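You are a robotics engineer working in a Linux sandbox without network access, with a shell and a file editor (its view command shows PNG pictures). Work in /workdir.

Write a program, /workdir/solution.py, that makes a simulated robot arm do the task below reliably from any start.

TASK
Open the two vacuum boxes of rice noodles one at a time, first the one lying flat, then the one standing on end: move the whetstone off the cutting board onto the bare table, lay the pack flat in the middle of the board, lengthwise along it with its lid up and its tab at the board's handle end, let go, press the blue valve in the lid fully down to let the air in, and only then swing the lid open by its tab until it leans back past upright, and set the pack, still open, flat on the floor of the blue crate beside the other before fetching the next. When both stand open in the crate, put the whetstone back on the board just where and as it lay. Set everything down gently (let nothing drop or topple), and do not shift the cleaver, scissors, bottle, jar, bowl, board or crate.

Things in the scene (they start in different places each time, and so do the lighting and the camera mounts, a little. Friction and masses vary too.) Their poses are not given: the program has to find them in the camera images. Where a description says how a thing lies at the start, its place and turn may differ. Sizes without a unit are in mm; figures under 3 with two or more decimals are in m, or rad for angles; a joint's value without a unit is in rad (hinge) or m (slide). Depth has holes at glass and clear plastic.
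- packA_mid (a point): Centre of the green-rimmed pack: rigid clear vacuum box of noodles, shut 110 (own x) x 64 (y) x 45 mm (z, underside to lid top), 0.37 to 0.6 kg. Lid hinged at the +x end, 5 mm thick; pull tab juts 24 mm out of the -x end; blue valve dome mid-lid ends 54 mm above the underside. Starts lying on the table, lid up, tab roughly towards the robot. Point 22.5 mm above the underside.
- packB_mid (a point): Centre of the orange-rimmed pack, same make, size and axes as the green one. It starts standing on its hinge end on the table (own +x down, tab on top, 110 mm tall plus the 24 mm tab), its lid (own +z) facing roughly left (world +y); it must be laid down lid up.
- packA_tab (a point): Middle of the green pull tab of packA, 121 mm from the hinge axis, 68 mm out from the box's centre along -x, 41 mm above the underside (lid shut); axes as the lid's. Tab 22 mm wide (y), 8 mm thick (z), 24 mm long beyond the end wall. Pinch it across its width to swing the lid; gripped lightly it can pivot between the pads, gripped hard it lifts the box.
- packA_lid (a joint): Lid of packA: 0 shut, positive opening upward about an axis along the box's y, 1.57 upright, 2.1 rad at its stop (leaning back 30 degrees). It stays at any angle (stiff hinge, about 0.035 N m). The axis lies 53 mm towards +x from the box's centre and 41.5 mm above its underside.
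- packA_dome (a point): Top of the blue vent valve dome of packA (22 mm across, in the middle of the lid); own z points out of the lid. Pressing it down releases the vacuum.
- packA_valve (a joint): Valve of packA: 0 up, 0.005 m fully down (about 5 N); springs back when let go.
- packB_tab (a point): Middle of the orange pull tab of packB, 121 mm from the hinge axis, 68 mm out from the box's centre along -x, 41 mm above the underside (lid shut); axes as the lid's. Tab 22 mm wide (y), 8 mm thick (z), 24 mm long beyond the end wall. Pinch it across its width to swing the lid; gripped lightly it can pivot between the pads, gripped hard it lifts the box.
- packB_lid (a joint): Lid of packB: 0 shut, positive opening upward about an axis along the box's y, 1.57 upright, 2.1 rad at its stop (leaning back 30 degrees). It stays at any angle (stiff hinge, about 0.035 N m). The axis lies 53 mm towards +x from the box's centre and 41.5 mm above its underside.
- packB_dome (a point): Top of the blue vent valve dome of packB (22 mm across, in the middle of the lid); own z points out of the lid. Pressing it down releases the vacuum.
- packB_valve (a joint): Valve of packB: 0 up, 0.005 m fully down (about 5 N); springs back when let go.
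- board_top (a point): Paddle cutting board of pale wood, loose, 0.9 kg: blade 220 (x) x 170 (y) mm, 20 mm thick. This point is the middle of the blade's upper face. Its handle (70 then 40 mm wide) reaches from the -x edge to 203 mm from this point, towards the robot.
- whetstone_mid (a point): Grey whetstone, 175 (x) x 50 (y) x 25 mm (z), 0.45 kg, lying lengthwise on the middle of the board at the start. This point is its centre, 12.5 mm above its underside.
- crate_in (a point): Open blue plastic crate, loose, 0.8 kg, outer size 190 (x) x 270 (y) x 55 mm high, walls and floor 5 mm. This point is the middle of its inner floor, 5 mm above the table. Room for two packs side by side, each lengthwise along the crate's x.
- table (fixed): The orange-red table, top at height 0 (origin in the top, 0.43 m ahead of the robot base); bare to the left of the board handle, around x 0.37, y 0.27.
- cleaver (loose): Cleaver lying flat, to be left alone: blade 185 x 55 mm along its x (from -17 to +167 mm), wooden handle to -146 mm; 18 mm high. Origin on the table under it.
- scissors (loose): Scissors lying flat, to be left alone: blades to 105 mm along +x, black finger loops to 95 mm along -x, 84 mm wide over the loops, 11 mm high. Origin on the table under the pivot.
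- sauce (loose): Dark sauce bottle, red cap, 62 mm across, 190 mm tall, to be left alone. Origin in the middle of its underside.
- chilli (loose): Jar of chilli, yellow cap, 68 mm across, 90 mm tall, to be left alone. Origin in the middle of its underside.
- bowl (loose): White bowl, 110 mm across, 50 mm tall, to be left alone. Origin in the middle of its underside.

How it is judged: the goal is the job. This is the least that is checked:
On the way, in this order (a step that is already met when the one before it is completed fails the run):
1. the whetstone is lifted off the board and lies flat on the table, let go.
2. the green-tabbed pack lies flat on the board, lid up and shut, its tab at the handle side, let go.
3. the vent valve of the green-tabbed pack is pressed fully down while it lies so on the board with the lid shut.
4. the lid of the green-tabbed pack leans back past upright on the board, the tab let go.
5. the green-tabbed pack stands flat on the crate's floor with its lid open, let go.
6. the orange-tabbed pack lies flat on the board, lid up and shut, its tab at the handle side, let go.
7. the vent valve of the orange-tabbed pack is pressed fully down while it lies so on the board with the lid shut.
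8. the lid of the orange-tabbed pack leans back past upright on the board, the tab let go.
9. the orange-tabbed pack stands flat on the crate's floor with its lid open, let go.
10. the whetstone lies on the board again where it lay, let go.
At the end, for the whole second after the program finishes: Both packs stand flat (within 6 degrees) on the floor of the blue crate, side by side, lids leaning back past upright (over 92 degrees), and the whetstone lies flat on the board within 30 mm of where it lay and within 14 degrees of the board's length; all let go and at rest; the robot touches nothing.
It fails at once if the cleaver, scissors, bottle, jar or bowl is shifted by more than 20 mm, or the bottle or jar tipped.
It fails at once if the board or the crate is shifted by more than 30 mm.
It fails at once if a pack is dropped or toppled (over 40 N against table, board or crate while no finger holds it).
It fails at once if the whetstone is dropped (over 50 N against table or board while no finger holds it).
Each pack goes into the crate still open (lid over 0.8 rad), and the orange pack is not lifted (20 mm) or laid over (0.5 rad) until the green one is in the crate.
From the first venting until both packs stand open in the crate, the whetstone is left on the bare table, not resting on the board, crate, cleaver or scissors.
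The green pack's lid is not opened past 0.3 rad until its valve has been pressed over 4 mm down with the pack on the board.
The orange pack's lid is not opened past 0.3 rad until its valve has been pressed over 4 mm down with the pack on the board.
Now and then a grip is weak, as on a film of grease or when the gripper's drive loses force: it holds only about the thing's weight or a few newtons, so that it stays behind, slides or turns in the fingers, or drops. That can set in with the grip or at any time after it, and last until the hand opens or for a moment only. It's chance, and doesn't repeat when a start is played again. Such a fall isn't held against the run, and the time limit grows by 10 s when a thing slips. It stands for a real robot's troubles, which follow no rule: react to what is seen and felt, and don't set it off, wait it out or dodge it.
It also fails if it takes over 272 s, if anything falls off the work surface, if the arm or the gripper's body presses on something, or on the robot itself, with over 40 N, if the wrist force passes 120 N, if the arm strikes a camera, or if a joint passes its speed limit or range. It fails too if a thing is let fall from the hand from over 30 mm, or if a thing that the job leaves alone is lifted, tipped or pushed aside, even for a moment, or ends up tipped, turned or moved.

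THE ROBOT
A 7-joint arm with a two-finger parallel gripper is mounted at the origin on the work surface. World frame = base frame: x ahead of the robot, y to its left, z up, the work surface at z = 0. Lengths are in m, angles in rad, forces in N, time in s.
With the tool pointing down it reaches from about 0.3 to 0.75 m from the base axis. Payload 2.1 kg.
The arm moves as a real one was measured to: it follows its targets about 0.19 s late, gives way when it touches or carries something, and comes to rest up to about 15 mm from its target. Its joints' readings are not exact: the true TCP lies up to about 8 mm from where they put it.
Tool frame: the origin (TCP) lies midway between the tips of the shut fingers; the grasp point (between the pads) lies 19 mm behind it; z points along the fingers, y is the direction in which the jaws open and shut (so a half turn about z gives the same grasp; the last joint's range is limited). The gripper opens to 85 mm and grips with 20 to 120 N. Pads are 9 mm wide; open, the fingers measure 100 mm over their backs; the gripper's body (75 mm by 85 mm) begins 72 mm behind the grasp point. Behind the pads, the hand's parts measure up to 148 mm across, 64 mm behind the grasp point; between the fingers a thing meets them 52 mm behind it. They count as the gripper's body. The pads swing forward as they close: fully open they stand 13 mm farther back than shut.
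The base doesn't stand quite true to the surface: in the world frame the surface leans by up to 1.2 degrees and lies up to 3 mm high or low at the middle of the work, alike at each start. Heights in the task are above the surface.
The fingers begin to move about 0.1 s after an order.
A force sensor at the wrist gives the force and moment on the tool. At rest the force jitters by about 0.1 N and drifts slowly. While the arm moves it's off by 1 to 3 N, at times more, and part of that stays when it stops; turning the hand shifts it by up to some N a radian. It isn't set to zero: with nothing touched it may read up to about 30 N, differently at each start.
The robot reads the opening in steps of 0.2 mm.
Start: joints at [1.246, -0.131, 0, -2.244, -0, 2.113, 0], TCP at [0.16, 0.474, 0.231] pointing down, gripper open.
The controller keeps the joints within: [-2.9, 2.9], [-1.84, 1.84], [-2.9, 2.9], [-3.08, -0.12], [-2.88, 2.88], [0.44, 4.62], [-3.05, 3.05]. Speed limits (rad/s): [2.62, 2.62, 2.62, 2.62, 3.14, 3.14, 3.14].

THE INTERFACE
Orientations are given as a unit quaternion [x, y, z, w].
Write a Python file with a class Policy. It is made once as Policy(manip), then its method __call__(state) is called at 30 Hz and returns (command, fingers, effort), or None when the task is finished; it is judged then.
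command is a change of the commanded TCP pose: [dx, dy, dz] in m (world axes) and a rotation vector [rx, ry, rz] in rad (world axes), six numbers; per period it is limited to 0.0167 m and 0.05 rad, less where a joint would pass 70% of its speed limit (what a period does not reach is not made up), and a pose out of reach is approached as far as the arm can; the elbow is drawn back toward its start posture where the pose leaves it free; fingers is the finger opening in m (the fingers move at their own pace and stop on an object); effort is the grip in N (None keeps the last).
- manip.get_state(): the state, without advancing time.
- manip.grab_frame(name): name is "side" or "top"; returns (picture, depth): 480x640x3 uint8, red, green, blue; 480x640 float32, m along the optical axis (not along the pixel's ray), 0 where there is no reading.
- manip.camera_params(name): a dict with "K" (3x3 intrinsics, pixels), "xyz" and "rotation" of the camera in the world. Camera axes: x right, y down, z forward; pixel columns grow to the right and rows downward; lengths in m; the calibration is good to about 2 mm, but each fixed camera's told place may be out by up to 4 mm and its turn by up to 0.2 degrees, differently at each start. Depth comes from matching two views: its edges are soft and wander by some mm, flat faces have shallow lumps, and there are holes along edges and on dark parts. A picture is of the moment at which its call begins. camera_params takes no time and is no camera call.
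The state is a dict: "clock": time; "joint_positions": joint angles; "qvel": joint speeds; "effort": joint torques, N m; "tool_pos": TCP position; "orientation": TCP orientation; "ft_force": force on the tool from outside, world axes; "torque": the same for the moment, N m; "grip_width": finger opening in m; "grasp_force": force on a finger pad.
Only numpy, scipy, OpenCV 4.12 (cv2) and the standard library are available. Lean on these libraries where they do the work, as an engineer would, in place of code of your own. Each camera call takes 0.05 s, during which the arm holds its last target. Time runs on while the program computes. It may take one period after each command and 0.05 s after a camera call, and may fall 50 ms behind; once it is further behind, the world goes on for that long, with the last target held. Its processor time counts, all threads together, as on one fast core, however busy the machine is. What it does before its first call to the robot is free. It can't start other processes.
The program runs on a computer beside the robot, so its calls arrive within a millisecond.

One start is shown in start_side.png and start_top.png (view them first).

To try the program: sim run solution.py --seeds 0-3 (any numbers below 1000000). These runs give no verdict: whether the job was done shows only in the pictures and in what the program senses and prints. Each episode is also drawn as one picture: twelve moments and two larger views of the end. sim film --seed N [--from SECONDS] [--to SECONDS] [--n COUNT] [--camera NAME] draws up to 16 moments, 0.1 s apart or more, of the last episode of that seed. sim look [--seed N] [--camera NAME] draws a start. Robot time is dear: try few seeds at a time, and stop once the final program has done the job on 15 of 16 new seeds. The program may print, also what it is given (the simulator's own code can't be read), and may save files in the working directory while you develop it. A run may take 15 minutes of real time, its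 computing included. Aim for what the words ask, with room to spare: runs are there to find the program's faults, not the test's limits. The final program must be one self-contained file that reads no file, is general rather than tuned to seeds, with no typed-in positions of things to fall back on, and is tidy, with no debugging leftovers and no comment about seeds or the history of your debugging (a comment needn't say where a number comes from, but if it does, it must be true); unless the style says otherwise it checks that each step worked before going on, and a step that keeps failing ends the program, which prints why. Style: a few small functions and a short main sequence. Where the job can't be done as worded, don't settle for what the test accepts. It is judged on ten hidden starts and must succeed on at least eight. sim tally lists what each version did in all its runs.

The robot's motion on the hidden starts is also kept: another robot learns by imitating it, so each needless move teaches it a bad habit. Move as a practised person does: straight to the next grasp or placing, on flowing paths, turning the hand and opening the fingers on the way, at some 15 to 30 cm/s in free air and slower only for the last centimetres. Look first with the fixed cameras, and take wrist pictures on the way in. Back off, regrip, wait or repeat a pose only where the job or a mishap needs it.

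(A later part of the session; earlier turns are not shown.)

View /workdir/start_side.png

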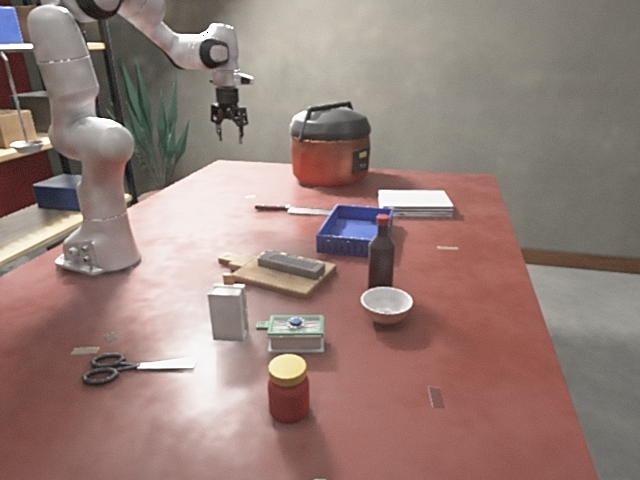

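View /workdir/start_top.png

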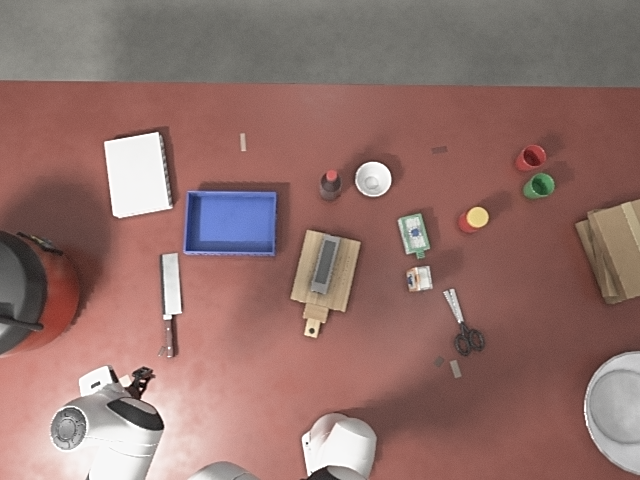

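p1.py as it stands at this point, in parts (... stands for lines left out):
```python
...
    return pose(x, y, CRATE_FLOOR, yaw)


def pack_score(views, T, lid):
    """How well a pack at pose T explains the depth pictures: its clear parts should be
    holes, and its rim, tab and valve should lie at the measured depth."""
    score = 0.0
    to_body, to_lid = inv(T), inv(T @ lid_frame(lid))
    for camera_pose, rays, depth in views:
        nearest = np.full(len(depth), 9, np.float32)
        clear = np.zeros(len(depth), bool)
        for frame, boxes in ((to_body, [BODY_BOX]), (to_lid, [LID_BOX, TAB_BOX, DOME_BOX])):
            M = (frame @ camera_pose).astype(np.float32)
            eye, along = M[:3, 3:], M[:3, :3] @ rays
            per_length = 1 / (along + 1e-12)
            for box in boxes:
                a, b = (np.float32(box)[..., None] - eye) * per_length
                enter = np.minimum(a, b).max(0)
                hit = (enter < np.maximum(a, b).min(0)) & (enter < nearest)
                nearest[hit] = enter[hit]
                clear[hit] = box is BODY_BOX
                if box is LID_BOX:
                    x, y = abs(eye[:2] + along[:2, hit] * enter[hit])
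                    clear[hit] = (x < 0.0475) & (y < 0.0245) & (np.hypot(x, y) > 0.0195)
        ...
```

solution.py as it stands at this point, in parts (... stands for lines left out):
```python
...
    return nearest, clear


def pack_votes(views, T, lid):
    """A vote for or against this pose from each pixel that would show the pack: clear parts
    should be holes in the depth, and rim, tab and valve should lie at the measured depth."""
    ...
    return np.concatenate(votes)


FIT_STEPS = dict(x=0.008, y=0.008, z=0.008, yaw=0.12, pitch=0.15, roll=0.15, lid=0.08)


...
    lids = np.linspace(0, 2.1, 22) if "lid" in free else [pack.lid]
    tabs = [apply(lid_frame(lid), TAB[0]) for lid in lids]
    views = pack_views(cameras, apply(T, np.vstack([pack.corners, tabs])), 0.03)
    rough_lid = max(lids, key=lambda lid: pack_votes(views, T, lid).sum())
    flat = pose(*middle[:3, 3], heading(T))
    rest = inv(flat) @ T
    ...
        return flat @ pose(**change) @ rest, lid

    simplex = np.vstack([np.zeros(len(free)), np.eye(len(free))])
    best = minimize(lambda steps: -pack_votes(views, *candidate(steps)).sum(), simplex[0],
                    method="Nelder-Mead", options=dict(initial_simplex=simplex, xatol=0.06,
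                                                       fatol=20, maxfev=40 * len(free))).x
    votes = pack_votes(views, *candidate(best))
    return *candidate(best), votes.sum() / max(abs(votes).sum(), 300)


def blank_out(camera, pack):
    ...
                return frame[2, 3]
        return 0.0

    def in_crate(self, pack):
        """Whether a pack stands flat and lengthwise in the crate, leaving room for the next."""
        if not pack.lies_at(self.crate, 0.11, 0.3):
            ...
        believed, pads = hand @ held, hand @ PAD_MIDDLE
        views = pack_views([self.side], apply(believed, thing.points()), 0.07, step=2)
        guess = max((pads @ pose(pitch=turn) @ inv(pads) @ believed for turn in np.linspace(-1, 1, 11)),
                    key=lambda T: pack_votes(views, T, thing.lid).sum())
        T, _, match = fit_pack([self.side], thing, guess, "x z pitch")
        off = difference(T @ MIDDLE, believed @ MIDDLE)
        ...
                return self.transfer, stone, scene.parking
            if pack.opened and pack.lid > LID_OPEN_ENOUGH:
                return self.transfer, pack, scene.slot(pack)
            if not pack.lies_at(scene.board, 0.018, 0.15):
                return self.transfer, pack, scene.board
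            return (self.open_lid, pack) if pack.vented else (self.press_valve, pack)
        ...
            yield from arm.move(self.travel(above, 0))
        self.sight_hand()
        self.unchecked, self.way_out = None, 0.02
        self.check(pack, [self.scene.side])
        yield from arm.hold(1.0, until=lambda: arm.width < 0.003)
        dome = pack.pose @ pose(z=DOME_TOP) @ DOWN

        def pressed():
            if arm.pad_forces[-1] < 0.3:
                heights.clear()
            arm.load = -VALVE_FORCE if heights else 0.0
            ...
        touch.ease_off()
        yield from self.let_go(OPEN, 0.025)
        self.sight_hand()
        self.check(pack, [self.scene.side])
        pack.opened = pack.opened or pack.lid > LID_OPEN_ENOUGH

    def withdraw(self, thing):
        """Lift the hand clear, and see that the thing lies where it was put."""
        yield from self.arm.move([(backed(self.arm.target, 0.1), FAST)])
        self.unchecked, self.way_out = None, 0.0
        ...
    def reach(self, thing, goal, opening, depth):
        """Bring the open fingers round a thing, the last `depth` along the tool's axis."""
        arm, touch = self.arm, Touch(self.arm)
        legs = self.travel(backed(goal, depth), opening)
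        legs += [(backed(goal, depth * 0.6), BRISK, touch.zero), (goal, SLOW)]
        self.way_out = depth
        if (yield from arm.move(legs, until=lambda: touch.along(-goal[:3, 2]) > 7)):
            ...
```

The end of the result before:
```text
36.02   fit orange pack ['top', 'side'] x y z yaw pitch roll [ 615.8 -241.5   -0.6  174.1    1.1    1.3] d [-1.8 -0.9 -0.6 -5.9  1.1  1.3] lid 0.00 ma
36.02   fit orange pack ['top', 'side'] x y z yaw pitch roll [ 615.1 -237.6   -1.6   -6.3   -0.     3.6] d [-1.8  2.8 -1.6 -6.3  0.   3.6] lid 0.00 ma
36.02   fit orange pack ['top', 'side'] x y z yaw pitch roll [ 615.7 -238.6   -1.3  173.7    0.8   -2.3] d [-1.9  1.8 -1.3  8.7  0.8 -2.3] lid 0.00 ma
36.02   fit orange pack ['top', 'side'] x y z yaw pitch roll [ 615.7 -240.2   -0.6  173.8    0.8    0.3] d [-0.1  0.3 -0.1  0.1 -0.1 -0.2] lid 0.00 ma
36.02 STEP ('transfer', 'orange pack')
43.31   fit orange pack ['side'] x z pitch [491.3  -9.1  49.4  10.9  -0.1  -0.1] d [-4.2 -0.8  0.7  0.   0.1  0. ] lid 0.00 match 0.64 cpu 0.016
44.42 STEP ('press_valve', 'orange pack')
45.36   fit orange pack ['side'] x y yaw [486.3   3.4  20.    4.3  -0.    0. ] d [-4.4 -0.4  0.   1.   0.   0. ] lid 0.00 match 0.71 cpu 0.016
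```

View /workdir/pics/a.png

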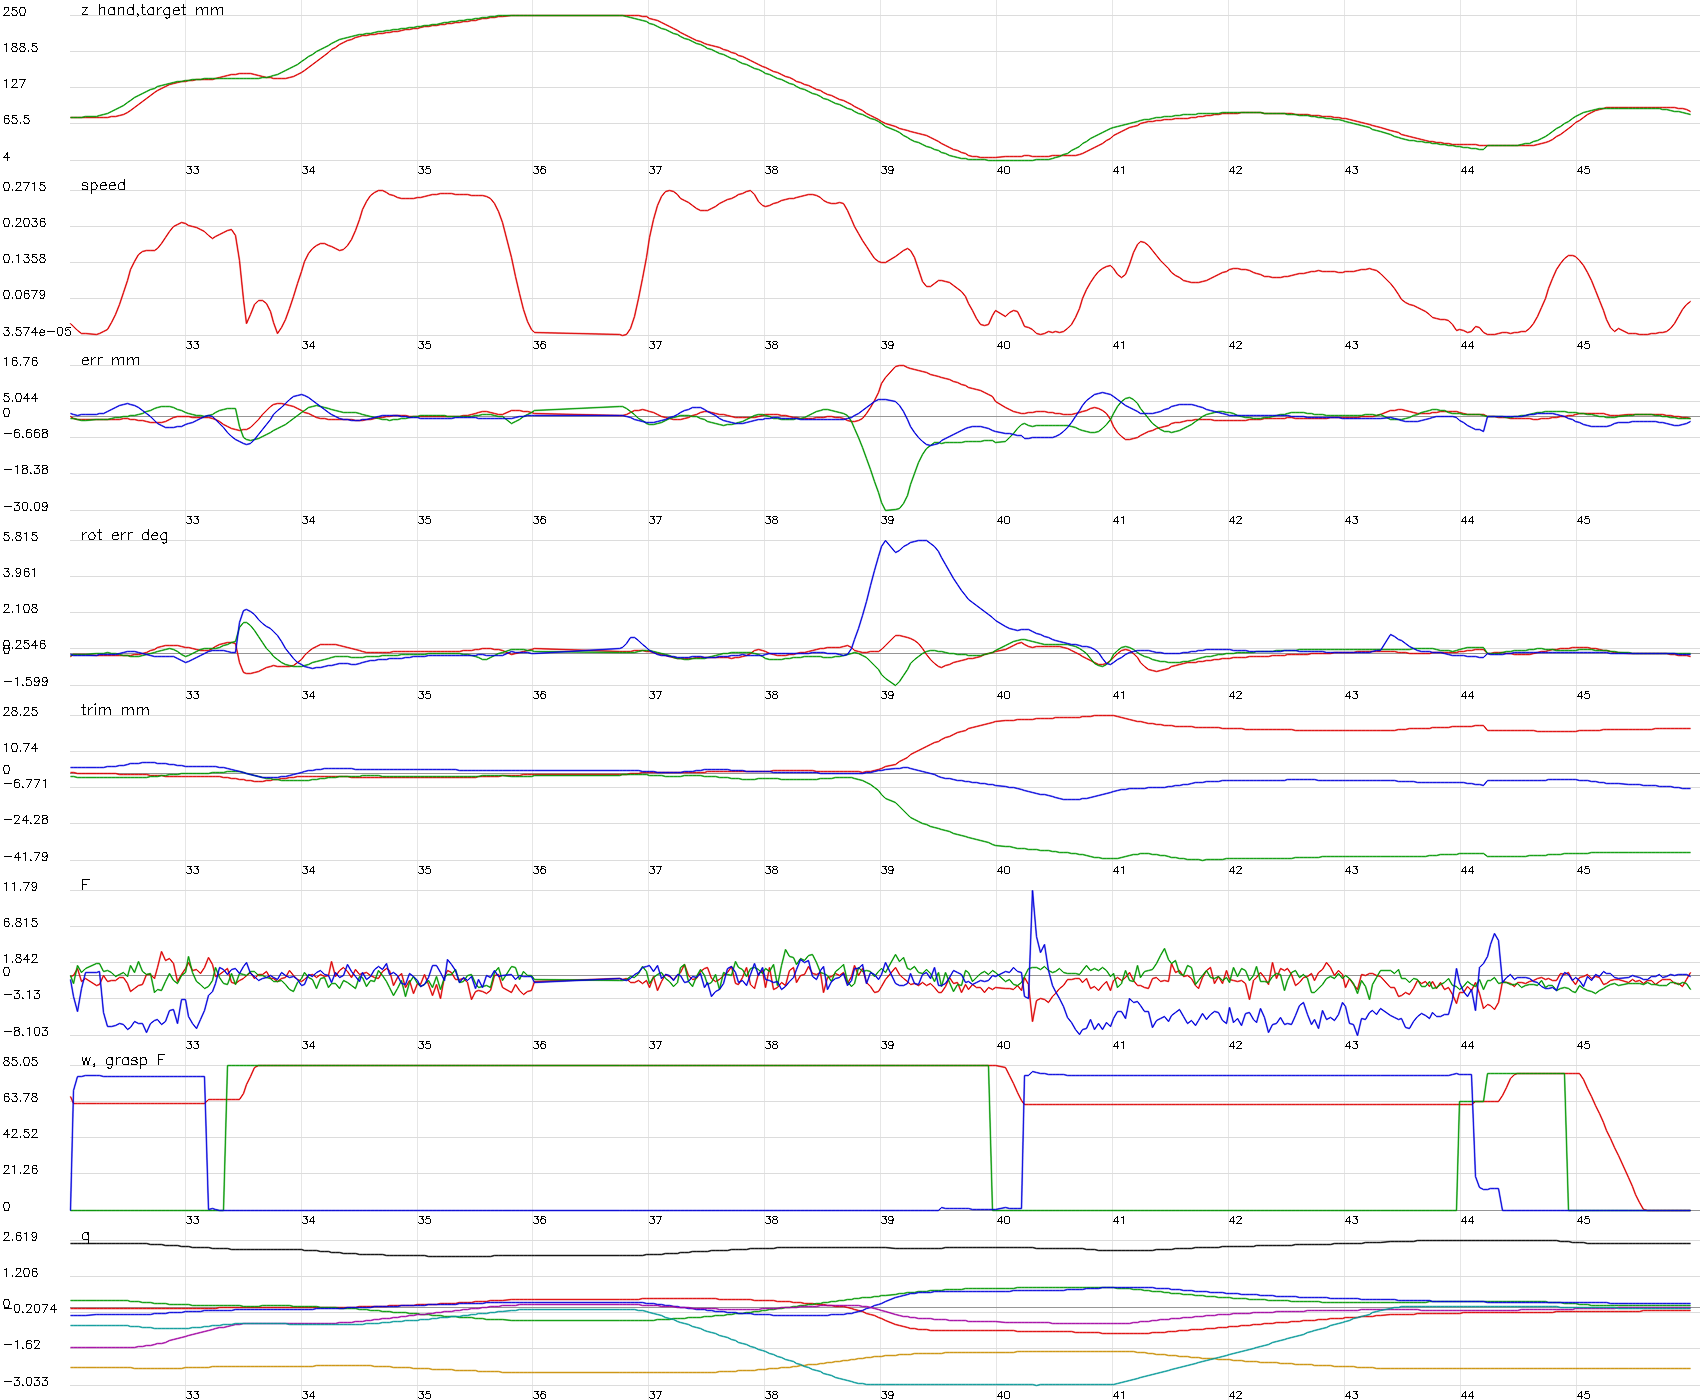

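```bash
cd /workdir; python3 - <<'E'
s=open('solution.py').read()
a=s.index('def pack_votes'); b=s.index('FIT_STEPS =')
s=s[:a]+'''def pack_score(views, T, lid):
    """Votes for less votes against a pack at pose T, and the match (1 is perfect, 0 is none).
    Clear parts should be holes in the depth; the rest should lie at the measured depth."""
    score, cast, in_view = 0.0, 1e-9, 0.0
    for camera_pose, rays, depth in views:
        nearest, clear = cast_on_pack(camera_pose, rays, T, lid)
        hit = np.isfinite(nearest)
        nearest, clear, hole, depth = nearest[hit], clear[hit], depth[hit] == 0, depth[hit]
        shown = hole | (depth > nearest - 0.02)
        agrees = np.where(clear, hole, ~hole & (depth < nearest + 0.02))
        weight = np.where(clear, 1.0, np.where(hole, 0.3, 0.6))  # edges leave holes too
        votes = weight * shown * nearest ** 2
        score += np.where(agrees, votes, -votes).sum()
        cast += votes.sum()
        in_view = max(in_view, shown.sum() / max(hit.sum(), 100))
    return score, score / cast * min(1, in_view / 0.6)


'''+s[b:]
s=s.replace("pack_votes(views, T, lid).sum()","pack_score(views, T, lid)[0]").replace("-pack_votes(views, *candidate(steps)).sum()","-pack_score(views, *candidate(steps))[0]").replace("pack_votes(views, T, thing.lid).sum()","pack_score(views, T, thing.lid)[0]")
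s=s.replace('''    votes = pack_votes(views, *candidate(best))
    return *candidate(best), votes.sum() / max(abs(votes).sum(), 300)
''','''    return *candidate(best), pack_score(views, *candidate(best))[1]
''')
s=s.replace("if not pack.lies_at(scene.board, 0.018, 0.15):","if not scene.on_board(pack):").replace('''    def in_crate(self''','''    def on_board(self, pack):
        return pack.lies_at(self.board, *((0.03, 0.25) if pack.vented else (0.015, 0.12)))

    def in_crate(self''')
s=s.replace('''        self.check(pack, [self.scene.side])
        yield from arm.hold(1.0, until=lambda: arm.width < 0.003)
''','''        self.check(pack, [self.scene.side])
        if not self.scene.on_board(pack):
            print(f"the {pack.name} is not in the middle of the board")
            return
        yield from arm.hold(1.0, until=lambda: arm.width < 0.003)
''')
s=s.replace('''        legs = self.travel(backed(goal, depth), opening)
''','''        near = norm(difference(backed(goal, depth), arm.target)[:3]) < 0.1
        legs = self.travel(backed(goal, depth), opening)
        if near and opening - arm.width > 0.06:  # too short a way for the fingers to open on
            yield from arm.move(legs)
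            yield from arm.hold(1.0, until=lambda: arm.width > opening - 0.01)
            legs = []
''')
open('solution.py','w').write(s)
E
cat solution.py; awk 'length>110' solution.py | wc -l; wc -l solution.py
```

```text
"""Open two vacuum boxes on a cutting board and stand them, open, in a crate.

Poses are 4x4 matrices in the table frame (the world frame levelled on the table top);
a thing's origin is the middle of its underside.  The steps are generators that yield
one command per control period.  Job.next_step picks the first part of the job that is
not yet done, so after a mishap the program looks again and carries on from there.
"""
from collections import Counter, deque
from itertools import product

import cv2
import numpy as np
from numpy.linalg import inv, norm
from scipy.ndimage import gaussian_filter1d
from scipy.optimize import least_squares, minimize
from scipy.spatial import cKDTree
from scipy.spatial.transform import Rotation

PERIOD = 1 / 30
MOST_TRIES = 6


class Mishap(Exception):
    """A step did not work, and the scene has to be looked at afresh."""


class Stuck(Exception):
    """The job cannot go on."""


# ------------------------------------------------------------------ poses

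def pose(x=0.0, y=0.0, z=0.0, yaw=0.0, pitch=0.0, roll=0.0):
    T = np.eye(4)
    T[:3, :3] = Rotation.from_euler("ZYX", [yaw, pitch, roll]).as_matrix()
    T[:3, 3] = x, y, z
    return T


def from_quat(xyz, quat):
    T = np.eye(4)
    T[:3, :3], T[:3, 3] = Rotation.from_quat(quat).as_matrix(), xyz
    return T


def apply(T, points):
    return np.asarray(points) @ T[:3, :3].T + T[:3, 3]


def heading(T):
    """Yaw of a thing, taken from its y axis so that it holds at any pitch."""
    return np.arctan2(-T[0, 1], T[1, 1])


def pitch_of(T):
    """How far a thing's x axis dips: 0 lying flat, pi/2 standing on its +x end."""
    return np.arctan2(-T[2, 0], T[2, 2])


def difference(A, B):
    """The shift and rotation vector that lead from pose B to pose A."""
    turn = Rotation.from_matrix(A[:3, :3] @ B[:3, :3].T)
    return np.r_[A[:3, 3] - B[:3, 3], turn.as_rotvec()]


def nudged(T, change):
    """Pose T after a shift and a rotation vector, both in table axes."""
    out = T.copy()
    out[:3, 3] += change[:3]
    out[:3, :3] = cv2.Rodrigues(np.array(change[3:], float))[0] @ T[:3, :3]
    return out


def raised(T, height):
    return nudged(T, [0, 0, height, 0, 0, 0])


def backed(hand, distance):
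    """A pose of the hand, drawn back along the tool's axis."""
    return hand @ pose(z=-distance)


def box_points(low, high, step=1.0):
    """A grid of points that fills a box; by default only its corners."""
    axes = [np.linspace(a, b, int((b - a) / step) + 2) for a, b in zip(low, high)]
    return np.array(list(product(*axes)))


# ------------------------------------------------------------------ the things

BOARD_TOP, CRATE_FLOOR, CRATE_RIM = 0.020, 0.005, 0.055
BODY = (-0.055, -0.032, 0.0), (0.055, 0.032, 0.040)
LID = (-0.055, -0.032, 0.040), (0.055, 0.032, 0.045)
TAB = (-0.079, -0.011, 0.037), (-0.055, 0.011, 0.045)
DOME = (-0.010, -0.010, 0.045), (0.010, 0.010, 0.052)
HINGE, MIDDLE = pose(0.053, 0, 0.0415), pose(z=0.0225)
TAB_WIDTH, DOME_TOP, VALVE_TRAVEL, VALVE_FORCE = 0.022, 0.054, 0.005, 5.0
WEIGHT = 4.6  # of a pack or the whetstone, roughly
LID_OPEN, LID_OPEN_ENOUGH = 1.97, 1.72


def lid_frame(angle):
    """Carries points of the shut lid to where they are at this lid angle."""
    return HINGE @ pose(pitch=angle) @ inv(HINGE)


class Thing:
    def __init__(self, name, length, width, height):
        self.name, self.length, self.width = name, length, width
        box = (-length / 2, -width / 2, 0), (length / 2, width / 2, height)
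        self.corners, self.filling = box_points(*box), box_points(*box, 0.016)
        self.pose = None

    def points(self):
        return self.filling

    def resting(self, T, level):
        """Pose T, moved up or down until the thing touches a surface at this height."""
        return raised(T, level - apply(T, self.corners)[:, 2].min())

    def lies_at(self, goal, reach, turn):
        off = difference(self.pose, goal)
        return (norm(off[:2]) < reach and abs(off[2]) < 0.01
                and norm(off[3:5]) < 0.09 and abs(off[5]) < turn)


class Pack(Thing):
    LID_POINTS = np.vstack([box_points(*part, 0.016) for part in (LID, TAB, DOME)])

    def __init__(self, name):
        super().__init__(name, 0.110, 0.064, 0.045)
        self.lid, self.vented, self.opened = 0.0, False, False

    def points(self):
        return np.vstack([self.filling, apply(lid_frame(self.lid), self.LID_POINTS)])

    def lid_freedom(self):
        return " lid" if self.vented else ""


# ------------------------------------------------------------------ seeing

WORK_MIDDLE = np.array([0.5, 0.0, 0.0])


def in_reach(points):
    x, y = points[..., 0], points[..., 1]
    return (x > 0.2) & (x < 0.9) & (abs(y) < 0.62)


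def levelling(plane):
    """The transform that brings a plane (slope in x, slope in y, height) to z = 0."""
    tilt = pose(pitch=np.arctan(plane[0]), roll=-np.arctan(plane[1]))
    return pose(*WORK_MIDDLE) @ tilt @ pose(*-WORK_MIDDLE[:2], -plane[2])


class Camera:
    """A fixed camera and its latest picture."""

    def __init__(self, manip, name):
        self.manip, self.name = manip, name
        told = manip.camera_params(name)
        self.K, self.T = told["K"], from_quat(told["xyz"], told["rotation"])
        v, u = np.mgrid[:480, :640]
        self.rays = (np.dstack([u, v, np.ones_like(u)]) @ inv(self.K).T).astype(np.float32)
        self.rgb = self.depth = None

    def snap(self):
        self.rgb, self.depth = map(np.array, self.manip.grab_frame(self.name))

    def points(self, where=np.s_[:]):
        return apply(self.T, self.rays[where] * self.depth[where][..., None])

    def at_height(self, where, z):
        """Where the rays of these pixels meet the height z."""
        rays = self.rays[where] @ self.T[:3, :3].T
        return self.T[:3, 3] + rays * ((z - self.T[2, 3]) / rays[..., 2:])

    def project(self, points):
        """Pixels (column, row) and depths of points."""
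        seen = apply(inv(self.T), points) @ self.K.T
        return np.clip(seen[:, :2] / seen[:, 2:], 0, (639, 479)).round().astype(int), seen[:, 2]

    def window(self, points, border, step=1):
        """The part of the picture that holds these points and a border (in m) round them."""
        uv, depth = self.project(points)
        border = int(border * self.K[0, 0] / depth.mean())
        (u0, v0), (u1, v1) = np.maximum(uv.min(0) - border, 0), uv.max(0) + border
        return np.s_[v0:v1:step, u0:u1:step]

    def level(self):
        """Fit the table's plane, make it z = 0 for this camera, and return it."""
        points = self.points(np.s_[::3, ::3])
        points = points[in_reach(points) & (abs(points[..., 2]) < 0.03)]
        terms = np.c_[points[:, :2] - WORK_MIDDLE[:2], np.ones(len(points))]
        on_table = np.ones(len(points), bool)
        for tolerance in (0.010, 0.006, 0.005):
            plane = np.linalg.lstsq(terms[on_table], points[on_table, 2], rcond=None)[0]
            on_table = abs(points[:, 2] - terms @ plane) < tolerance
        self.T = levelling(plane) @ self.T
        return plane


def height_map(top):
    """Height for each pixel of the top camera; 0 in holes and out of reach."""
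    points = top.points()
    height = np.where((top.depth > 0) & in_reach(points), points[..., 2], 0)
    return cv2.medianBlur(height.astype(np.float32), 3)


def wider_than(mask, pixels):
    disc = cv2.getStructuringElement(cv2.MORPH_ELLIPSE, (pixels, pixels))
    return cv2.morphologyEx(mask.astype(np.uint8), cv2.MORPH_OPEN, disc)


def redness(rgb):
    """Red minus blue: high on the table and the board, low on grey, negative on blue."""
    return rgb[..., 0].astype(np.int16) - rgb[..., 2]


def find_rectangle(top, mask, z, size, name):
    """(x, y, yaw) of the outline in the mask that best matches a rectangle at height z."""
    size, found = np.array(size), []
    for outline in cv2.findContours(mask, cv2.RETR_EXTERNAL, cv2.CHAIN_APPROX_NONE)[0]:
        xy = top.at_height((outline[:, 0, 1], outline[:, 0, 0]), z)[:, :2]
        middle, sides, degrees = cv2.minAreaRect(xy.astype(np.float32))
        for turn, turned in ((0, sides), (90, sides[::-1])):
            found.append((abs(turned - size).max(), xy, [*middle, np.radians(degrees + turn)]))
    misfit, xy, guess = min(found, key=lambda f: f[0], default=(np.inf, None, None))
    if misfit > 0.04:
        raise Stuck(f"cannot see the {name}")

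    def off_edge(p):
        return (abs((xy - p[:2]) @ pose(yaw=p[2])[:2, :2]) - size / 2).max(1) - p[3]

    x, y, yaw, _ = least_squares(off_edge, [*guess, 0], loss="soft_l1", f_scale=0.002).x
    return x, y, (yaw + np.pi / 2) % np.pi - np.pi / 2


def find_board(top, height):
    blade = wider_than((height > 0.010) & (height < 0.06) & (redness(top.rgb) > -25), 29)
    x, y, yaw = find_rectangle(top, blade, BOARD_TOP, (0.22, 0.17), "board")
    return pose(x, y, BOARD_TOP, yaw)


def find_crate(top):
    blue = (redness(top.rgb) < -25) & in_reach(top.at_height(np.s_[:], 0))
    x, y, yaw = find_rectangle(top, wider_than(blue, 5), 0.8 * CRATE_RIM, (0.19, 0.27), "crate")
    return pose(x, y, CRATE_FLOOR, yaw)


def find_stone(top, height):
    grey = wider_than((abs(redness(top.rgb)) < 22) & (height > 0.012) & (height < 0.08), 7)
    x, y, _ = find_rectangle(top, grey, 0.035, (0.175, 0.05), "whetstone")
    z = np.median(height[top.window([[x, y, 0.035]], 0.015)])
    x, y, yaw = find_rectangle(top, grey, z, (0.175, 0.05), "whetstone")
    return pose(x, y, z - 0.025, yaw)


def stone_seen_at(cameras, T):
    """Whether the depth pictures show the whetstone's upper face where pose T has it."""
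    face, beyond = apply(T, box_points((-0.075, -0.015, 0.025), (0.075, 0.015, 0.025), 0.01)), []
    for camera in cameras:
        uv, expected = camera.project(face)
        beyond.append(camera.depth[uv[:, 1], uv[:, 0]] - expected)
    beyond = np.concatenate(beyond)
    in_view = beyond[beyond > -0.05]
    return len(in_view) > 0 and np.mean(abs(in_view) < 0.012) > 0.75


def pack_views(cameras, points, border, step=1):
    """Each camera's pose, rays and depths in a window round these points."""
    windows = [(camera, camera.window(points, border, step)) for camera in cameras]
    return [(c.T, c.rays[w].reshape(-1, 3).T.copy(), c.depth[w].ravel()) for c, w in windows]


def cast_on_pack(camera_pose, rays, T, lid):
    """Depth at which each ray meets a pack (inf if it misses), and whether it is clear there."""
    nearest = np.full(rays.shape[1], np.inf, np.float32)
    clear = np.zeros(rays.shape[1], bool)
    for frame, parts in ((T, [BODY]), (T @ lid_frame(lid), [LID, TAB, DOME])):
        M = (inv(frame) @ camera_pose).astype(np.float32)
        eye, along = M[:3, 3:], M[:3, :3] @ rays + 1e-12
        for part in parts:
            a, b = (np.float32(part)[..., None] - eye) / along
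            enter = np.minimum(a, b).max(0)
            hit = (enter < np.maximum(a, b).min(0)) & (enter < nearest)
            nearest[hit], clear[hit] = enter[hit], False
            x, y, z = abs(eye + along[:, hit] * enter[hit])
            if part is BODY:  # clear but for the noodles, which show at its open top
                clear[hit] = (x > 0.053) | (y > 0.030) | (z < 0.001)
            elif part is LID:  # a clear window between the rim and the valve's collar
                clear[hit] = (x < 0.0475) & (y < 0.0245) & (np.hypot(x, y) > 0.0195)
    return nearest, clear


def pack_score(views, T, lid):
    """Votes for less votes against a pack at pose T, and the match (1 is perfect, 0 is none).
    Clear parts should be holes in the depth; the rest should lie at the measured depth."""
    score, cast, in_view = 0.0, 1e-9, 0.0
    for camera_pose, rays, depth in views:
        nearest, clear = cast_on_pack(camera_pose, rays, T, lid)
        hit = np.isfinite(nearest)
        nearest, clear, hole, depth = nearest[hit], clear[hit], depth[hit] == 0, depth[hit]
        shown = hole | (depth > nearest - 0.02)
        agrees = np.where(clear, hole, ~hole & (depth < nearest + 0.02))
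        weight = np.where(clear, 1.0, np.where(hole, 0.3, 0.6))  # edges leave holes too
        votes = weight * shown * nearest ** 2
        score += np.where(agrees, votes, -votes).sum()
        cast += votes.sum()
        in_view = max(in_view, shown.sum() / max(hit.sum(), 100))
    return score, score / cast * min(1, in_view / 0.6)


FIT_STEPS = dict(x=0.008, y=0.008, z=0.008, yaw=0.12, pitch=0.15, roll=0.15, lid=0.08)


def fit_pack(cameras, pack, T, free):
    """Refine the named freedoms (keys of FIT_STEPS) of a pack near pose T.
    Returns its pose, its lid angle and the match (1 is perfect, 0 is none)."""
    middle, free = T @ MIDDLE, free.split()
    lids = np.linspace(0, 2.1, 22) if "lid" in free else [pack.lid]
    tabs = [apply(lid_frame(lid), TAB[0]) for lid in lids]
    views = pack_views(cameras, apply(T, np.vstack([pack.corners, tabs])), 0.03)
    rough_lid = max(lids, key=lambda lid: pack_score(views, T, lid)[0])
    flat = pose(*middle[:3, 3], heading(T))
    rest = inv(flat) @ T

    def candidate(steps):
        change = {name: step * FIT_STEPS[name] for name, step in zip(free, steps)}
        lid = np.clip(rough_lid + change.pop("lid", 0), 0, 2.1)
        return flat @ pose(**change) @ rest, lid

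    simplex = np.vstack([np.zeros(len(free)), np.eye(len(free))])
    best = minimize(lambda steps: -pack_score(views, *candidate(steps))[0], simplex[0],
                    method="Nelder-Mead", options=dict(initial_simplex=simplex, xatol=0.06,
                                                       fatol=20, maxfev=40 * len(free))).x
    return *candidate(best), pack_score(views, *candidate(best))[1]


def blank_out(camera, pack):
    """Make a pack of known pose count as something in the way, not as a pack to be found."""
    window = camera.window(apply(pack.pose, pack.points()), 0.01)
    rays = camera.rays[window]
    nearest, _ = cast_on_pack(camera.T, rays.reshape(-1, 3).T, pack.pose, pack.lid)
    camera.depth[window][np.isfinite(nearest).reshape(rays.shape[:2])] = 0.1


def hole_patches(top, count=4):
    """Places (x, y) of the largest patches of holes in the top camera's depth."""
    plan = top.at_height(np.s_[:], 0.06)
    holes = wider_than((top.depth == 0) & in_reach(plan), 3)
    density, places = cv2.blur(np.float32(holes), (25, 25)), []
    for _ in range(count):
        u, v = cv2.minMaxLoc(density)[3]
        places.append(plan[v, u, :2])
        cv2.circle(density, (u, v), 25, 0, -1)
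    return places


def match_pack(top, height, pack, T, reach):
    """Slide the holes and heights that a pack at pose T would show over the top camera's
    depth, up to `reach` each way.  Returns the best correlation and the pose that gives it."""
    points = apply(T, pack.points())
    small, large = top.window(points, 0.006), top.window(points, reach)
    rays = top.rays[small]
    nearest, clear = cast_on_pack(top.T, rays.reshape(-1, 3).T, T, pack.lid)
    solid = np.isfinite(nearest) & ~clear
< truncated lines 369-744 >
...things = [thing for thing in (self.stone, *self.packs) if thing is not but]
        return self.fixed, cKDTree(np.vstack([apply(t.pose, t.points()) for t in things]))

    def level_at(self, x, y):
        """Height of the surface that a thing would lie on here."""
        for frame, half in ((self.board, (0.11, 0.085)), (self.crate, (0.09, 0.13))):
            if (abs(apply(inv(frame), [x, y, 0])[:2]) < half).all():
                return frame[2, 3]
        return 0.0

    def on_board(self, pack):
        return pack.lies_at(self.board, *((0.03, 0.25) if pack.vented else (0.015, 0.12)))

    def in_crate(self, pack):
        """Whether a pack stands flat and lengthwise in the crate, leaving room for the next."""
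        if not pack.lies_at(self.crate, 0.11, 0.3):
            return False
        across = apply(inv(self.crate) @ pack.pose, pack.corners)[:, 1]
        return pack is self.packs[-1] or across.min() > 0.005 or across.max() < -0.005

    def slot(self, pack):
        """The far half of the crate for the first pack, and the half left free for the second."""
        first = self.packs[0]
        side = 1 if pack is first else -np.sign((inv(self.crate) @ first.pose)[1, 3])
        return self.crate @ pose(-0.008, 0.054 * side)

    def moved_in_hand(self, thing, hand, held):
        """A held pack's new pose in the hand if the side picture shows that it has moved."""
        if thing is self.stone:
            return None
        believed, pads = hand @ held, hand @ PAD_MIDDLE
        views = pack_views([self.side], apply(believed, thing.points()), 0.07, step=2)
        guess = max((pads @ pose(pitch=turn) @ inv(pads) @ believed for turn in np.linspace(-1, 1, 11)),
                    key=lambda T: pack_score(views, T, thing.lid)[0])
        T, _, match = fit_pack([self.side], thing, guess, "x z pitch")
        off = difference(T @ MIDDLE, believed @ MIDDLE)
        moved = match > 0.45 and (norm(off[:3]) > 0.01 or norm(off[3:]) > 0.15)
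        return inv(hand) @ T if moved else None

    def confirm(self, thing, cameras):
        """Whether the latest pictures show the thing about where it is believed to be.
        A pack's pose and lid angle are brought up to date."""
        if thing is self.stone:
            return stone_seen_at(cameras, thing.pose)
        T, lid, match = fit_pack(cameras, thing, thing.pose, "x y yaw" + thing.lid_freedom())
        if match > 0.4:
            thing.pose, thing.lid = T, lid
        return match > 0.4

    def search(self, thing, near):
        """Find a thing that got away somewhere near a place."""
        if thing is self.stone:
            thing.pose = find_stone(self.top, height_map(self.top))
            return
        other = next(pack for pack in self.packs if pack is not thing)
        for camera in self.cameras:
            blank_out(camera, other)
        stances = product(np.arange(24) * np.pi / 12, (0,) if thing.lid > 1 else (0, np.pi / 2))
        guesses = [thing.resting(pose(*near[:2], 0, *stance) @ inv(MIDDLE), 0) for stance in stances]
        guesses = [thing.resting(T, self.level_at(*(T @ MIDDLE)[:2, 3]))
                   for T in best_matches(self.top, height_map(self.top), thing, guesses, 0.15, 6)]
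        settled = best_fit(self.cameras, thing, guesses, "x y yaw" + thing.lid_freedom())
        T = best_fit(self.cameras, thing, [settled[0], *guesses[:3]], "x y z yaw pitch roll")[0]
        askew = fit_pack(self.cameras, thing, T, "x y z yaw pitch roll" + thing.lid_freedom())
        T, lid, match = askew if askew[2] > settled[2] + 0.06 else settled
        if match < 0.4 or abs(T[2, 1]) > 0.6:
            raise Stuck(f"the {thing.name} is lost, or lies so that it cannot be gripped")
        thing.pose, thing.lid = T, lid


# ------------------------------------------------------------------ the job

class Job:
    def __init__(self, manip, state):
        self.scene = Scene(manip)
        self.arm = Arm(state, self.scene.to_table)
        self.unchecked = None  # the thing last set down, until it has been seen there
        self.way_out = 0.0  # how far the hand must draw back before it can travel
        self.sightings = 0

    def run(self):
        tries = Counter()
        while step := self.next_step():
            action, thing, *details = step
            what = f"{action.__name__} ({thing.name})"
            tries[what] += 1
            if tries[what] > MOST_TRIES:
                raise Stuck(f"{what} keeps failing")
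            try:
                yield from action(thing, *details)
            except Mishap as mishap:
                reason, strayed = mishap.args
                print(f"{what}: {reason}")
                yield from self.recover(strayed)

    def next_step(self):
        """The first part of the job that is not done, or None."""
        scene, stone = self.scene, self.scene.stone
        for pack in scene.packs:
            if pack.opened and scene.in_crate(pack):
                if pack.lid > LID_OPEN_ENOUGH:
                    continue
                return self.open_lid, pack
            if not stone.lies_at(scene.parking, 0.03, 0.3):
                return self.transfer, stone, scene.parking
            if pack.opened and pack.lid > LID_OPEN_ENOUGH:
                return self.transfer, pack, scene.slot(pack)
            if not scene.on_board(pack):
                return self.transfer, pack, scene.board
            return (self.open_lid, pack) if pack.vented else (self.press_valve, pack)
        if not stone.lies_at(scene.stone_home, 0.01, 0.08):
            return self.transfer, stone, scene.stone_home
        return (self.withdraw, stone) if self.way_out else None

    # -- the steps

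    def transfer(self, thing, goal):
        """Pick a thing up and lay it flat at the goal."""
        if self.unchecked is thing:
            yield from self.withdraw(thing)
        yield from self.reach(thing, thing.pose @ choose_grip(self.scene, thing), OPEN, 0.06)
        yield from self.close_on(thing, thing.width, 0)
        grip = inv(thing.pose) @ self.arm.hand  # but the fingers centre and square the thing
        held = inv(pose(grip[0, 3], 0, grip[2, 3], pitch=-lean_of(grip)) @ DOWN)
        while held is not None:
            held = yield from self.carry(thing, held, goal)
        yield from self.let_go(0.08, 0.065)

    def press_valve(self, pack):
        """Press the valve with the shut fingertips, feeling it give and then stop."""
        arm, touch, heights = self.arm, Touch(self.arm), []
        above = pack.pose @ pose(z=DOME_TOP + 0.018) @ DOWN
        if self.unchecked is pack:  # just let go: shut the fingers while rising past the lid
            yield from arm.move([(backed(arm.target, 0.042), BRISK, lambda: arm.fingers(0)), (above, BRISK)])
        else:
            yield from arm.move(self.travel(above, 0))
        self.sight_hand()
        self.unchecked, self.way_out = None, 0.02
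        self.check(pack, [self.scene.side])
        if not self.scene.on_board(pack):
            print(f"the {pack.name} is not in the middle of the board")
            return
        yield from arm.hold(1.0, until=lambda: arm.width < 0.003)
        dome = pack.pose @ pose(z=DOME_TOP) @ DOWN

        def pressed():
            if arm.pad_forces[-1] < 0.3:
                heights.clear()
            arm.load = -VALVE_FORCE if heights else 0.0
            heights.append(arm.hand[2, 3])
            return touch.along() > 2 * VALVE_FORCE

        touch.zero()
        yield from arm.move([(backed(dome, 0.007), SLOW), (backed(dome, -0.035), CREEP)], until=pressed)
        yield from arm.hold(0.1)
        pack.vented = touch.along() > VALVE_FORCE and heights[0] - arm.hand[2, 3] > 0.7 * VALVE_TRAVEL
        if pack.vented:  # the valve's stop also tells the fingertips' true height
            arm.offset[2] += dome[2, 3] - VALVE_TRAVEL - arm.hand[2, 3]
        else:
            print(f"the valve of the {pack.name} was not felt to give")
        touch.ease_off()

    def open_lid(self, pack):
        """Pinch the tab lightly and swing it round the hinge, letting it pivot in the pads."""
        arm, touch = self.arm, Touch(self.arm)
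        if self.unchecked is pack:
            yield from self.withdraw(pack)
        yield from self.reach(pack, at_tab(pack, pack.lid), 0.045, 0.025)
        yield from self.close_on(pack, TAB_WIDTH, TAB_WIDTH - 0.0006)
        touch.zero()
        arc = [(at_tab(pack, angle), 0.13) for angle in np.linspace(pack.lid, LID_OPEN, 12)[1:]]
        if (yield from arm.move(arc, until=lambda: not arm.holds())):
            print(f"the tab of the {pack.name} slipped from the fingers")
        touch.ease_off()
        yield from self.let_go(OPEN, 0.025)
        self.sight_hand()
        self.check(pack, [self.scene.side])
        pack.opened = pack.opened or pack.lid > LID_OPEN_ENOUGH

    def withdraw(self, thing):
        """Lift the hand clear, and see that the thing lies where it was put."""
        yield from self.arm.move([(backed(self.arm.target, 0.1), FAST)])
        self.unchecked, self.way_out = None, 0.0
        self.scene.snap()
        self.check(thing, self.scene.cameras)

    def recover(self, thing):
        """Open the hand, take it out of the cameras' way, and find the thing again."""
        arm, near = self.arm, thing.pose[:3, 3]
        yield from self.let_go(OPEN, 0.08)
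        bearing = np.arctan2(near[1], near[0])
        aside = pose(yaw=bearing + (0.9 if bearing < 0.15 else -0.9)) @ pose(0.38, 0, 0.25) @ DOWN
        yield from arm.move(self.travel(aside, OPEN))
        self.scene.snap()
        self.scene.search(thing, near)
        if self.unchecked is thing:
            self.unchecked = None

    # -- parts of steps

    def sight_hand(self):
        """Take a side picture, and correct the hand's believed position by it."""
        self.scene.side.snap()
        self.sightings += 1
        self.arm.offset += hand_error(self.scene.side, self.arm.hand) * max(1 / self.sightings, 0.35)

    def check(self, thing, cameras):
        if not self.scene.confirm(thing, cameras):
            raise Mishap(f"the {thing.name} is not where it should be", thing)

    def travel(self, goal, opening):
        """Legs that draw the empty hand back and take it to the goal, setting the fingers."""
        out, self.way_out = backed(self.arm.target, self.way_out), 0.0
        between = route(self.scene.obstacles(), hand_balls(opening), out, goal)
        return [(out, BRISK, lambda: self.arm.fingers(opening)), *between, (goal, FAST, self.sight_hand)]

    def reach(self, thing, goal, opening, depth):
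        """Bring the open fingers round a thing, the last `depth` along the tool's axis."""
        arm, touch = self.arm, Touch(self.arm)
        near = norm(difference(backed(goal, depth), arm.target)[:3]) < 0.1
        legs = self.travel(backed(goal, depth), opening)
        if near and opening - arm.width > 0.06:  # too short a way for the fingers to open on
            yield from arm.move(legs)
            yield from arm.hold(1.0, until=lambda: arm.width > opening - 0.01)
            legs = []
        legs += [(backed(goal, depth * 0.6), BRISK, touch.zero), (goal, SLOW)]
        self.way_out = depth
        if (yield from arm.move(legs, until=lambda: touch.along(-goal[:3, 2]) > 7)):
            touch.ease_off()
            if norm(difference(goal, arm.hand)[:3]) > 0.25 * depth:
                raise Mishap("the fingers met something on the way in", thing)

    def close_on(self, thing, width, opening):
        """Close the fingers, using the time to check on the thing last set down."""
        arm = self.arm
        arm.fingers(opening)
        yield from arm.hold(PERIOD)
        self.sight_hand()
        last, self.unchecked = self.unchecked, None
        if last:
            self.scene.top.snap()
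            self.check(last, self.scene.cameras)
        yield from arm.hold(1.5, until=lambda: arm.width < width + 0.008 and arm.fingers_stopped())
        if abs(arm.width - width) > 0.006 or not arm.holds():
            raise Mishap(f"no grip, with the fingers {arm.width * 1000:.0f} mm apart", thing)

    def carry(self, thing, held, goal):
        """Take the held thing to the goal and set it down by feel.  Stops short and returns
        the thing's new pose in the hand if it is seen to have moved there."""
        arm, start, touch, moved = self.arm, self.arm.target, Touch(self.arm), None
        poses, resting = landing(thing, held, goal)

        def look():
            nonlocal moved
            self.sight_hand()
            moved = self.scene.moved_in_hand(thing, arm.hand, held)
            return moved is not None

        def gives_way():
            lifted = difference(arm.hand @ held @ MIDDLE, thing.pose @ MIDDLE)[:3]
            return norm(lifted) < 0.012 and arm.opening == 0 and arm.pad_forces[-1] < GRIP_FORCE / 2

        def landed():
            if arm.width < thing.width - 0.008 or not arm.holds():
                thing.pose = arm.hand @ held
                raise Mishap("it slipped from the fingers", thing)
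            if touch.along() > 3:
                arm.fingers(thing.width - 0.0004)  # loose enough to pivot
            low = arm.hand[2, 3] < poses[-1][2, 3] + 0.006
            return touch.along() > (22 if not low else 12 if len(poses) > 1 else 7)

        *legs, above = lifted_way(self.scene, thing, held, start, poses[0], goal)
        legs += [(*above, look), (raised(poses[0], 0.010), BRISK, touch.zero), (poses[0], CREEP),
                 *[(T, SLOW) for T in poses[1:]], (raised(poses[-1], -0.03), CREEP)]
        arm.load = WEIGHT
        if not (yield from arm.move(legs, until=lambda: gives_way() or landed())):
            raise Stuck(f"nothing is felt under the {thing.name}")
        if moved is not None:
            print(f"the {thing.name} has moved in the fingers")
            return moved
        if gives_way():
            print(f"the grip on the {thing.name} gave way at the lift")
            touch.zero()
            arm.load = 0.0
            yield from arm.move([(start, SLOW)], until=lambda: touch.along() > 8)
        else:
            thing.pose = resting
        touch.ease_off()
        self.unchecked = thing
        return None

    def let_go(self, opening, way_out):
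        arm = self.arm
        wide = min(arm.width + 0.010, opening - 0.002)
        arm.fingers(opening)
        arm.load, self.way_out = 0.0, way_out
        yield from arm.hold(1.0, until=lambda: arm.width > wide)


class Policy:
    def __init__(self, manip):
        self.manip, self.job, self.steps = manip, None, None

    def __call__(self, state):
        try:
            if self.job is None:
                self.job = Job(self.manip, state)
                self.steps = self.job.run()
            self.job.arm.sense(state)
            return next(self.steps, None)
        except Stuck as reason:
            print(f"Stopped: {reason}")
            return None
0
1056 solution.py
```

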